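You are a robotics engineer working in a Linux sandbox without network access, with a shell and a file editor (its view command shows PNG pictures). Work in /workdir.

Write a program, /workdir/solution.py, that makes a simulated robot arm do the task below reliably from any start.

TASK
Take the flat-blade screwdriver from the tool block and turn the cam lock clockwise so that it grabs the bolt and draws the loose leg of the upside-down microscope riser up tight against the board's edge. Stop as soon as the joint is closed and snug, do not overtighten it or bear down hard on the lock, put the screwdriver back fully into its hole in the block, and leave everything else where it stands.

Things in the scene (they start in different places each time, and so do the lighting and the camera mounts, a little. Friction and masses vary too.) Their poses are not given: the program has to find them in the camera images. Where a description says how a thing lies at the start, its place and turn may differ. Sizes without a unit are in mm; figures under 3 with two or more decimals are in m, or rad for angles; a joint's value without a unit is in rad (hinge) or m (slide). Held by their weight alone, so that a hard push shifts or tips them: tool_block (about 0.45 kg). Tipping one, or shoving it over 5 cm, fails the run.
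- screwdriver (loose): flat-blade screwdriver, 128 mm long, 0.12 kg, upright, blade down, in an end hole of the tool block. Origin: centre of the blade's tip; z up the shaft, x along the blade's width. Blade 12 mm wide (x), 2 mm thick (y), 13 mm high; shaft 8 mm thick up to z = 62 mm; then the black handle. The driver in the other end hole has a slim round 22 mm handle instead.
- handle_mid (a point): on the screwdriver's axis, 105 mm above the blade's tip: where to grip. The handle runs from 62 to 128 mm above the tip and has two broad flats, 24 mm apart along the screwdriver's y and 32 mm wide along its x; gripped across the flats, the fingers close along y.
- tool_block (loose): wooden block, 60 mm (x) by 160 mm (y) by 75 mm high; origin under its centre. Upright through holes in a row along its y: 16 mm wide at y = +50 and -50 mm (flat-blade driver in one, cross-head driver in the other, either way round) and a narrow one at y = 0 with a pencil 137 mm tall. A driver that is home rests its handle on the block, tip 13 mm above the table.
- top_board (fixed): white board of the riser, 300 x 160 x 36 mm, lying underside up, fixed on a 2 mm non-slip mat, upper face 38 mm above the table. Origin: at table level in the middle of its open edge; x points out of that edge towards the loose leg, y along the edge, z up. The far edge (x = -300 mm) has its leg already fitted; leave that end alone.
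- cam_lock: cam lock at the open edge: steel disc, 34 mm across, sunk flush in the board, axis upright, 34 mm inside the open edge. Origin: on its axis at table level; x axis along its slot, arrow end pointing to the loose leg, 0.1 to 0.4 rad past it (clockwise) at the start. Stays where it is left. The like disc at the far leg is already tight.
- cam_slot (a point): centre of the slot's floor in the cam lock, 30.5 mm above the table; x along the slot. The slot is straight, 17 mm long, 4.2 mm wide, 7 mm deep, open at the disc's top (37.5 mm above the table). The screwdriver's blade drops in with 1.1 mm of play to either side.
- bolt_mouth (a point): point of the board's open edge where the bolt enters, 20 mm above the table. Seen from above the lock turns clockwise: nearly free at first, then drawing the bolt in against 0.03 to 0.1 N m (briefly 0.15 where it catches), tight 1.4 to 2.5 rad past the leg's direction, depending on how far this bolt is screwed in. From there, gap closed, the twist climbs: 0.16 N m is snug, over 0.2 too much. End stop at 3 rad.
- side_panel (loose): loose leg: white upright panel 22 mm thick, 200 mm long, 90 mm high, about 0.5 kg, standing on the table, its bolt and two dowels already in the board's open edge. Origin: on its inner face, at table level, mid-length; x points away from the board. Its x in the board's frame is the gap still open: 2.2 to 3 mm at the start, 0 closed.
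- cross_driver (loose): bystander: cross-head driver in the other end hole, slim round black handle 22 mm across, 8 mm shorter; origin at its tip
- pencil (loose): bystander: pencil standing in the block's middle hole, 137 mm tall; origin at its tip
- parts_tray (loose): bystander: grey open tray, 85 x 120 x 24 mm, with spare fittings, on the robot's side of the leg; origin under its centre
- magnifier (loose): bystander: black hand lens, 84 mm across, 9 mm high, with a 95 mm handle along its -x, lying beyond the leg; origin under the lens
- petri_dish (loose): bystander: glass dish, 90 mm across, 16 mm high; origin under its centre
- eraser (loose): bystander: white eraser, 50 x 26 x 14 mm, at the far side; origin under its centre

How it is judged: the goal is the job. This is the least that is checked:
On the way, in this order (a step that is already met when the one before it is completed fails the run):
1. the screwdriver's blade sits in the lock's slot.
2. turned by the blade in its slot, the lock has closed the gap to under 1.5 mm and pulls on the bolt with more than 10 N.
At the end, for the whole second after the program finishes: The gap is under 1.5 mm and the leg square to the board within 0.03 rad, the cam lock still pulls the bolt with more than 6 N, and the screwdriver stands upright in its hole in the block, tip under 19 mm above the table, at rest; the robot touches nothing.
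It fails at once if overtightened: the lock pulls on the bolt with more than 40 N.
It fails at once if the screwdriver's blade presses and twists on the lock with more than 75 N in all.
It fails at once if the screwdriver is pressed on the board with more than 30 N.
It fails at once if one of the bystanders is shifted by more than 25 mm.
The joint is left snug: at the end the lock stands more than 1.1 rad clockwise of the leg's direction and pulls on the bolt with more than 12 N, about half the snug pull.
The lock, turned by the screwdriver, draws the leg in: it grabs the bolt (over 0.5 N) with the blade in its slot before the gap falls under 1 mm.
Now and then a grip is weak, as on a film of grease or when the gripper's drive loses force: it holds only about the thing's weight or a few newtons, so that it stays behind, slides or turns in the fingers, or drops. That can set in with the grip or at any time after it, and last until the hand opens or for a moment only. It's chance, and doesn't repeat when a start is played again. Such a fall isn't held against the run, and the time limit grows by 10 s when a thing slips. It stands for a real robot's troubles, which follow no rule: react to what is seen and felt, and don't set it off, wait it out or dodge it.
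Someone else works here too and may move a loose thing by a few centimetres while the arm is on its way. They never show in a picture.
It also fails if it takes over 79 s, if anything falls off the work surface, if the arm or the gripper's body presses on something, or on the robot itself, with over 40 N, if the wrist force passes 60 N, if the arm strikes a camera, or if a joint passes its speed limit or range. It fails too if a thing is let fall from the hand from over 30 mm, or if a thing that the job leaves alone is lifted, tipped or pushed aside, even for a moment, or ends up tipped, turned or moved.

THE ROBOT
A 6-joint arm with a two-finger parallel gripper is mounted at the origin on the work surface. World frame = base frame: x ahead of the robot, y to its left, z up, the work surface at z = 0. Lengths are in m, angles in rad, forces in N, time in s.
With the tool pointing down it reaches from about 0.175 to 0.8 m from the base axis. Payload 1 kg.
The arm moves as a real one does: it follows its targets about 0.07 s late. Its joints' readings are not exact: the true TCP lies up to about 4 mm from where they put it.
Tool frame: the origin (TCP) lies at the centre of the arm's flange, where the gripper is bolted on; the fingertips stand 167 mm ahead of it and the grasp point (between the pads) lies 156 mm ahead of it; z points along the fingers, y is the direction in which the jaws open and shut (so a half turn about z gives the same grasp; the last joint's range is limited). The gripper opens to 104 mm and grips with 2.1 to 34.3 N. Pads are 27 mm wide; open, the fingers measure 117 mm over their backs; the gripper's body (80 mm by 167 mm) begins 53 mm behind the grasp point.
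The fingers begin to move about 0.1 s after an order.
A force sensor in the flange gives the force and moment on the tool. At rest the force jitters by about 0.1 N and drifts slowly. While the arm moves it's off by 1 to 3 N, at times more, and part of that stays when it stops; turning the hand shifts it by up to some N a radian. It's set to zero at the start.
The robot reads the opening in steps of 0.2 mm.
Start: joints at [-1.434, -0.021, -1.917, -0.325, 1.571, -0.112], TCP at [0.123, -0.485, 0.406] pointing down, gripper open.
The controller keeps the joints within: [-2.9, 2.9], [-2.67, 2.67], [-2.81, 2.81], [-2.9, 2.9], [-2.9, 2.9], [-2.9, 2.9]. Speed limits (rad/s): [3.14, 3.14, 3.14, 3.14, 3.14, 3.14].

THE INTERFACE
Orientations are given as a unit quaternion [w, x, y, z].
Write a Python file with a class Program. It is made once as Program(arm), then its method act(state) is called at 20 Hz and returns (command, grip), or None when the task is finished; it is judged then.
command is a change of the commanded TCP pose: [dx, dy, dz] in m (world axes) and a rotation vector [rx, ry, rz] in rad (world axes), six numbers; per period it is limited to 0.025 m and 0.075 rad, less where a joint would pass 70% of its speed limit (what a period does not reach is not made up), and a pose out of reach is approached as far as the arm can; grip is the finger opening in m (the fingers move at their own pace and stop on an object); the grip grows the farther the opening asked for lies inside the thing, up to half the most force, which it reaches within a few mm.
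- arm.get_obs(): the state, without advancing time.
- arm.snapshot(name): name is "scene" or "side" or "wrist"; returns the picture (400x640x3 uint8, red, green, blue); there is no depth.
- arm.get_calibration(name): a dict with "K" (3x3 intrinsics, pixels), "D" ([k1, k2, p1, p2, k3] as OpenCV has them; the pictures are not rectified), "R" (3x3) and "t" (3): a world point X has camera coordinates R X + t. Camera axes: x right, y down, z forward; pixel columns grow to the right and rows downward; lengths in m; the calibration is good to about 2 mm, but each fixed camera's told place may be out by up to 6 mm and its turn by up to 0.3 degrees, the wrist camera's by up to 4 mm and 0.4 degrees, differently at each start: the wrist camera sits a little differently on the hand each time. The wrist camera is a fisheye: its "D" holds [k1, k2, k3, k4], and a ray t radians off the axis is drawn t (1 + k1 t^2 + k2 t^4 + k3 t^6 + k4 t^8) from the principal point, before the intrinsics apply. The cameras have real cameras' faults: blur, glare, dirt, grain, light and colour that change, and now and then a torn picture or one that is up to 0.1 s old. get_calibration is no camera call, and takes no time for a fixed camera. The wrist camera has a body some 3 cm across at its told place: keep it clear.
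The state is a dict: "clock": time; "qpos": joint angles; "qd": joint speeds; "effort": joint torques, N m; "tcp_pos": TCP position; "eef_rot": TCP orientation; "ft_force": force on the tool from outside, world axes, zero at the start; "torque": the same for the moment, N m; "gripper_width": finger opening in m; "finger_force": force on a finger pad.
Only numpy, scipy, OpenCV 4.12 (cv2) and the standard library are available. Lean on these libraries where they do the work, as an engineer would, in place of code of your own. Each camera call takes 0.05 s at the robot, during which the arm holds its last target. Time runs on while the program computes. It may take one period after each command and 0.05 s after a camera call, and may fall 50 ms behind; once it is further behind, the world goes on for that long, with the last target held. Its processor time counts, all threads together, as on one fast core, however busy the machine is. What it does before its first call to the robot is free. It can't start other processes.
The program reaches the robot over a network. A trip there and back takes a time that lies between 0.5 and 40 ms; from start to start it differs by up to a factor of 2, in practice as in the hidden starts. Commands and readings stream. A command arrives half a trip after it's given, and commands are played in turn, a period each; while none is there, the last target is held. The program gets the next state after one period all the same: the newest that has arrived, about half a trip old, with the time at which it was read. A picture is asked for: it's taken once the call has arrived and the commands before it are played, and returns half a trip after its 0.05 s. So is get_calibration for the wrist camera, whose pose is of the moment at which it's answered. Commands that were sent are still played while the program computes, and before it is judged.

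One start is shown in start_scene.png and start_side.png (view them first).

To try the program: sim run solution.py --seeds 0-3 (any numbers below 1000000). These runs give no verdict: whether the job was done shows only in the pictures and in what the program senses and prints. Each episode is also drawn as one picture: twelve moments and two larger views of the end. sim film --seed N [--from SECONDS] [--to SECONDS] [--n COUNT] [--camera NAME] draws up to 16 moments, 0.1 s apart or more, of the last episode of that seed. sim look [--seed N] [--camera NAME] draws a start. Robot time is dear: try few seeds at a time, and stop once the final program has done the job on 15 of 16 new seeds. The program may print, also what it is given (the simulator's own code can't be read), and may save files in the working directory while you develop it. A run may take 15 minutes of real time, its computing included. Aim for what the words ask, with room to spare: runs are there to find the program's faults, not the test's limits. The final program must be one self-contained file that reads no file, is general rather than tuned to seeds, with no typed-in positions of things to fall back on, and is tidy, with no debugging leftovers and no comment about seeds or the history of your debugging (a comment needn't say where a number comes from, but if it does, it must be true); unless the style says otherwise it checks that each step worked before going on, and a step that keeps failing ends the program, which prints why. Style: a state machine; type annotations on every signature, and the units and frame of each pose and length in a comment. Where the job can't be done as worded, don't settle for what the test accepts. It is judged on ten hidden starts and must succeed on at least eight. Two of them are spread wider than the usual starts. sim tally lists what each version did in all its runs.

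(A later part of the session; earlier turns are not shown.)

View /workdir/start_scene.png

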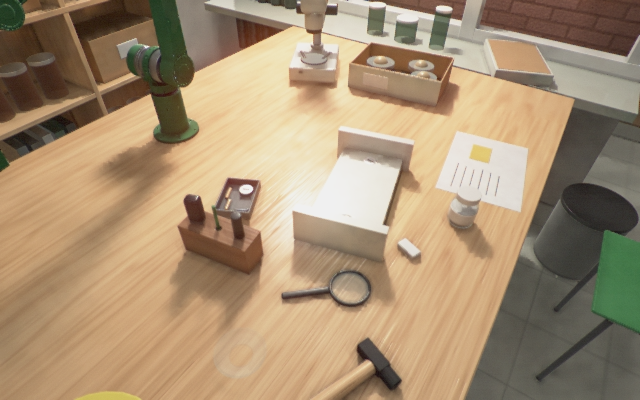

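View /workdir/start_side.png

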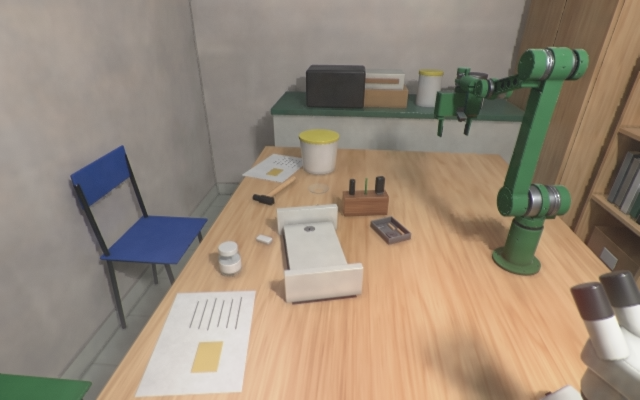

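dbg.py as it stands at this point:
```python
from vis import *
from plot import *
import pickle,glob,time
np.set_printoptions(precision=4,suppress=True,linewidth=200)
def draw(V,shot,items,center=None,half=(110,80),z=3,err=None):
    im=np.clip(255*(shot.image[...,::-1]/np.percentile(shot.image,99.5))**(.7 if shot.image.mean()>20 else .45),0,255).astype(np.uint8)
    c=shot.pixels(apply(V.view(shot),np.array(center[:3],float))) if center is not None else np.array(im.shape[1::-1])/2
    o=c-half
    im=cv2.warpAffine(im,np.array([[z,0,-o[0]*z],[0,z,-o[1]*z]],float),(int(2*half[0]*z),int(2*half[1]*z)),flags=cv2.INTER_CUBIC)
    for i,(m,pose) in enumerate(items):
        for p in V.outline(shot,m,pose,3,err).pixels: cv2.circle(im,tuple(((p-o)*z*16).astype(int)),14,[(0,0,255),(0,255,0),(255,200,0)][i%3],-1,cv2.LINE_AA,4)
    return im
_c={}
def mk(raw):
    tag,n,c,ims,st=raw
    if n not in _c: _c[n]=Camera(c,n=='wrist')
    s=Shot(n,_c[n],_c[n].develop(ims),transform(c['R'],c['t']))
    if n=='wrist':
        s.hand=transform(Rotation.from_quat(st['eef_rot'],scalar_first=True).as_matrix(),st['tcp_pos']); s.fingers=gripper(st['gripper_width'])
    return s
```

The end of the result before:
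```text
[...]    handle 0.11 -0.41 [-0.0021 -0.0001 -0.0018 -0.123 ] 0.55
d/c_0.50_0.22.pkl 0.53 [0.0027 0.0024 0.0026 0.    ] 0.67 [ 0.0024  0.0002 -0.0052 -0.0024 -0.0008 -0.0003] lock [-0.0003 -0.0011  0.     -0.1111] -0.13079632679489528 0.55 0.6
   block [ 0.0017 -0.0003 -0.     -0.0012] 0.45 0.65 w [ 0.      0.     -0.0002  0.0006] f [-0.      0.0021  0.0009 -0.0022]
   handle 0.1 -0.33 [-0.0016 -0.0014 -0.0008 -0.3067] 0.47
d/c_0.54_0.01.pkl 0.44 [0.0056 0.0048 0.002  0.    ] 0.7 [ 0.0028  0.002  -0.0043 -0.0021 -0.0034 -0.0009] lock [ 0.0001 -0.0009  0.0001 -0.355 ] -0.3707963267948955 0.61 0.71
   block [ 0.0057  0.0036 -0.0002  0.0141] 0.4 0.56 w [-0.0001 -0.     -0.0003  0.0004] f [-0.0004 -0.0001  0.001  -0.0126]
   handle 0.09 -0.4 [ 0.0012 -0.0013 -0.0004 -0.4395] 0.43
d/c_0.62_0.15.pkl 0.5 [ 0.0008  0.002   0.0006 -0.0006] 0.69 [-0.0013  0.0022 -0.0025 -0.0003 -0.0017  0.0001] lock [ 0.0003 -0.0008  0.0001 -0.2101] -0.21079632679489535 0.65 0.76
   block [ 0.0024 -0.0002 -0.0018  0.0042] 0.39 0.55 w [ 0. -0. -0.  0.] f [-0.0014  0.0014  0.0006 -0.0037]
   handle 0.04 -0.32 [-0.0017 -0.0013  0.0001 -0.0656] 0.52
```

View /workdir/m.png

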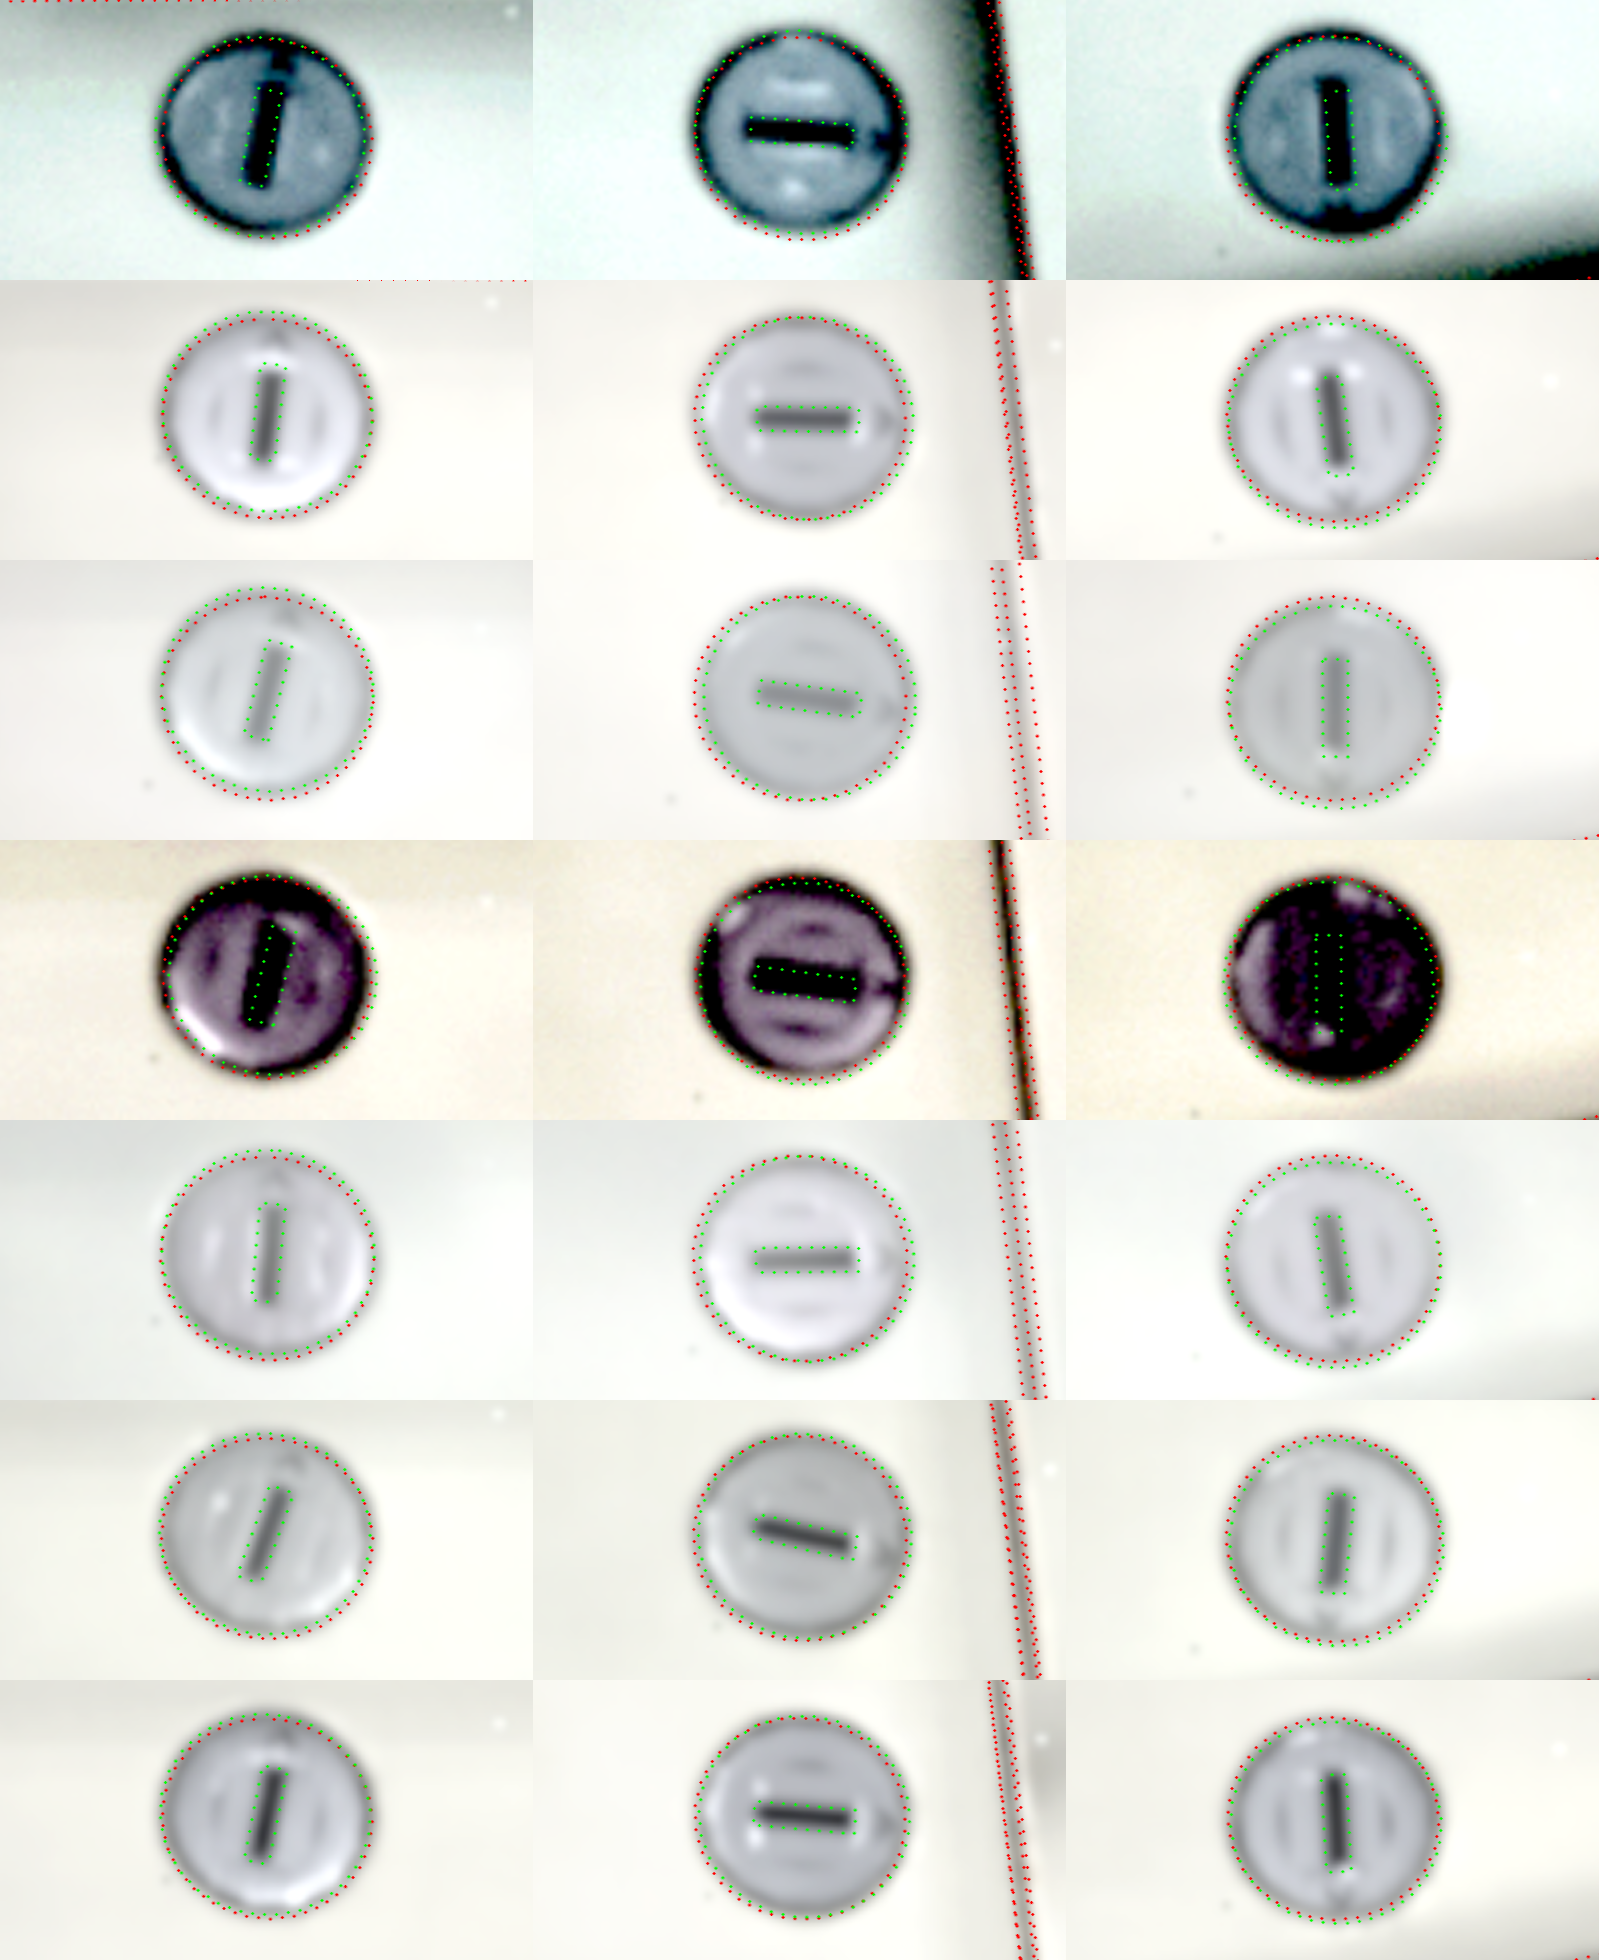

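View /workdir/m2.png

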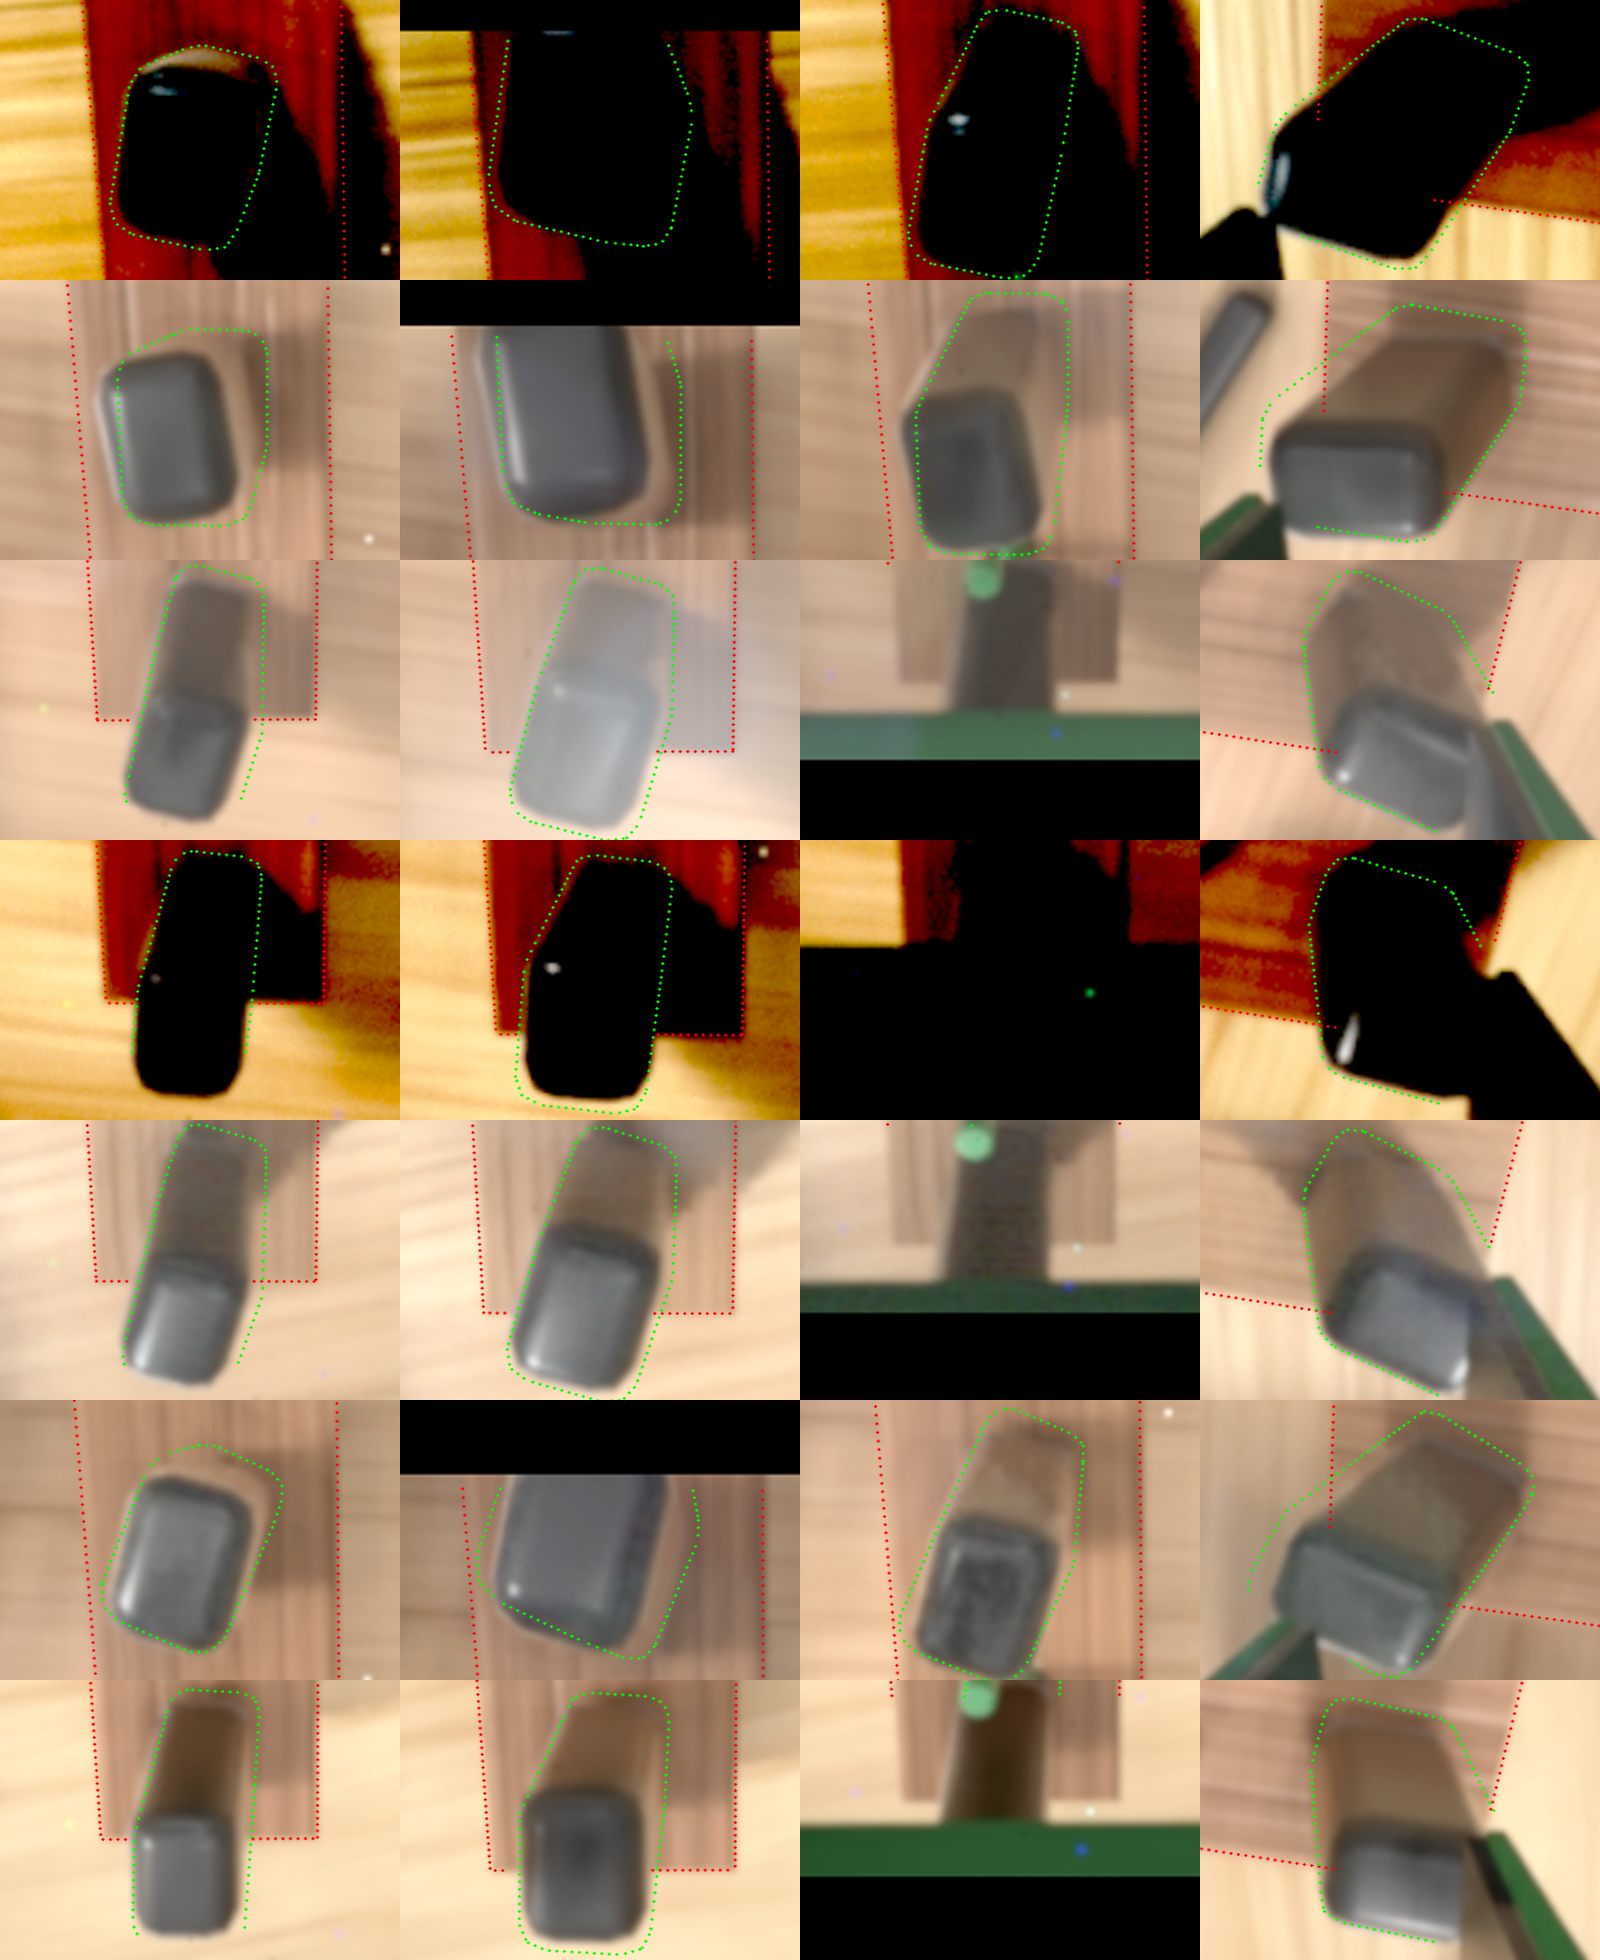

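```bash
cd /workdir; cat > t4.py <<'E'
from dbg import *
from scipy.optimize import minimize
def sect(z,inset,hx,hy,r,n=4):
    r2=max(r-inset,0.001)
    return np.array([[sx*(hx-inset-r2+r2*np.cos(a)),sy*(hy-inset-r2+r2*np.sin(a)),z] for sx,sy,A in ((1,1,1),(-1,1,-1),(-1,-1,1),(1,-1,-1)) for a in np.linspace(0,np.pi/2,n)[::A]])
def model(q):
    hx,hy,r,ti,th,bi,bh,top=np.abs(q)*1e-3
    return Model([Solid(np.r_[sect(.062,bi,hx,hy,r),sect(.062+bh,0,hx,hy,r),sect(top-th,0,hx,hy,r),sect(top,ti,hx,hy,r)],creases=False)],marks=loop(sect(top-th,-0.0003,hx,hy,r)))
q=np.array([15.5,11.7,6,3,4,3,8,127.])
D=[]
for f in sorted(glob.glob('d/c_*')):
    raw,log,fr,fb=pickle.load(open(f,'rb')); V=Vision(); S=[mk(r) for r in raw]
    W=S[2:5]
    H=[V.search([s],RISER,fr,0.026,0.002,[-.02,0,.02],8)[0] for s in W]
    fit=V.refine(W+S[:2],RISER,np.mean(H,0),[.004,.004,.002,.02],learn=True,spacing=5,hints=H+[fr,fr],reaches=(4,4,3,2))
    B=[S[i] for i in (5,8,9,10)]
    p,sc=V.search(B,BARE_BLOCK,fb,0.012,0.002,np.arange(-.06,.07,.02))
    f2=V.refine(B,BARE_BLOCK,p,[.004,.004,.002,.03],learn=True)
    c=[V.search(B,model(q),np.r_[apply(upright(f2.place),np.array([0,e*.05,.013])),f2.place[3]+np.pi/2],0.003,0.001,np.arange(-.6,.6,.1),3) for e in(-1,1)]
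    D.append([V,B,max(c,key=lambda a:a[1])[0],[s.edge_field(0.7) for s in B],f2.place])
    print(f2.place,V.error[12:])
def sc(d,m,p):
    t=n=0
    for s,E in zip(d[1],d[3]):
        l=d[0].outline(s,m,upright(p),2)
        if len(l.points)==0: continue
        nx,ny=l.normals.T; t+=(sample(E,l.pixels[None])[0]*np.c_[nx*nx-ny*ny,2*nx*ny]).sum(); n+=len(nx)
    return t/n
for it in range(3):
    m=model(q)
    for d in D:
        u=np.array([1e-3,1e-3,0,.05]); d[2]=d[2]+u*minimize(lambda x:-sc(d,m,d[2]+x*u),np.zeros(4),method='Nelder-Mead',options=dict(initial_simplex=np.r_[np.zeros((1,4)),np.eye(4)],maxfev=60)).x
    def F(x):
        m=model(x); return -np.mean([sc(d,m,d[2]) for d in D])
    r=minimize(F,q,method='Nelder-Mead',options=dict(initial_simplex=q+np.r_[np.zeros((1,8)),np.diag([.6,.6,1.5,1,1,1,3,1])],maxfev=150)); q=r.x; print(q,r.fun)
for d in D: print(apply(np.linalg.inv(upright(d[4])),d[2][:3]),wrap(d[2][3]-d[4][3]-np.pi/2,np.pi))
cv2.imwrite('m2.png',grid([draw(d[0],s,[(model(q),upright(d[2]))],d[2]+[0,0,.1,0],(80,56),2.5) for d in D for s in d[1]],4))
E
export OMP_NUM_THREADS=1 OPENBLAS_NUM_THREADS=1; time python3 t4.py
```

View /workdir/m2.png

```text
[ 0.4396 -0.2204  0.0008  1.5069] [-0.0011  0.0015 -0.0022 -0.0034 -0.0022 -0.0018]
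[ 0.5569 -0.2646  0.0007  1.7371] [ 0.0013  0.0015 -0.0033  0.0005 -0.0034  0.003 ]
[ 0.6064 -0.2735  0.0001  1.7454] [ 0.0036  0.0007 -0.0039  0.0032 -0.0023  0.0014]
[ 0.5397 -0.3342  0.0009  1.6824] [ 0.0019 -0.0031 -0.002  -0.001   0.0013  0.0026]
[ 0.6371 -0.1514  0.0002  1.3651] [ 0.003   0.0005 -0.0049 -0.0018 -0.0035  0.0072]
[ 0.4722 -0.3273  0.0002  1.6087] [ 0.0029  0.0017 -0.0031 -0.0024 -0.0042 -0.0013]
[ 0.4573 -0.3639 -0.0005  1.303 ] [-0.001   0.0019 -0.001  -0.0001 -0.0026  0.0007]
[ 15.2438  10.9791   6.5964   2.9268   4.0607   3.8672   8.5194 127.5751] -0.5710241859630925
[ 15.2674  10.8308   6.5156   2.3239   4.2922   4.7099   9.0356 127.7158] -0.592350611133375
[ 15.2674  10.8308   6.5156   2.3239   4.2922   5.2099   9.0356 127.7158] -0.5951437036212777
[ 0.0001 -0.0493  0.013 ] -0.1986944342241812
[-0.0002 -0.05    0.013 ] 0.1259201474913556
[0.     0.0502 0.013 ] -0.26977607468941867
[-0.      0.0502  0.013 ] -0.05448509225883824
[-0.0003  0.0504  0.013 ] -0.29479240232719994
[-0.0002 -0.0496  0.013 ] -0.3235635965703185
[0.     0.0506 0.013 ] -0.06288824197076792

real	0m36.903s
user	0m35.916s
sys	0m0.881s
```

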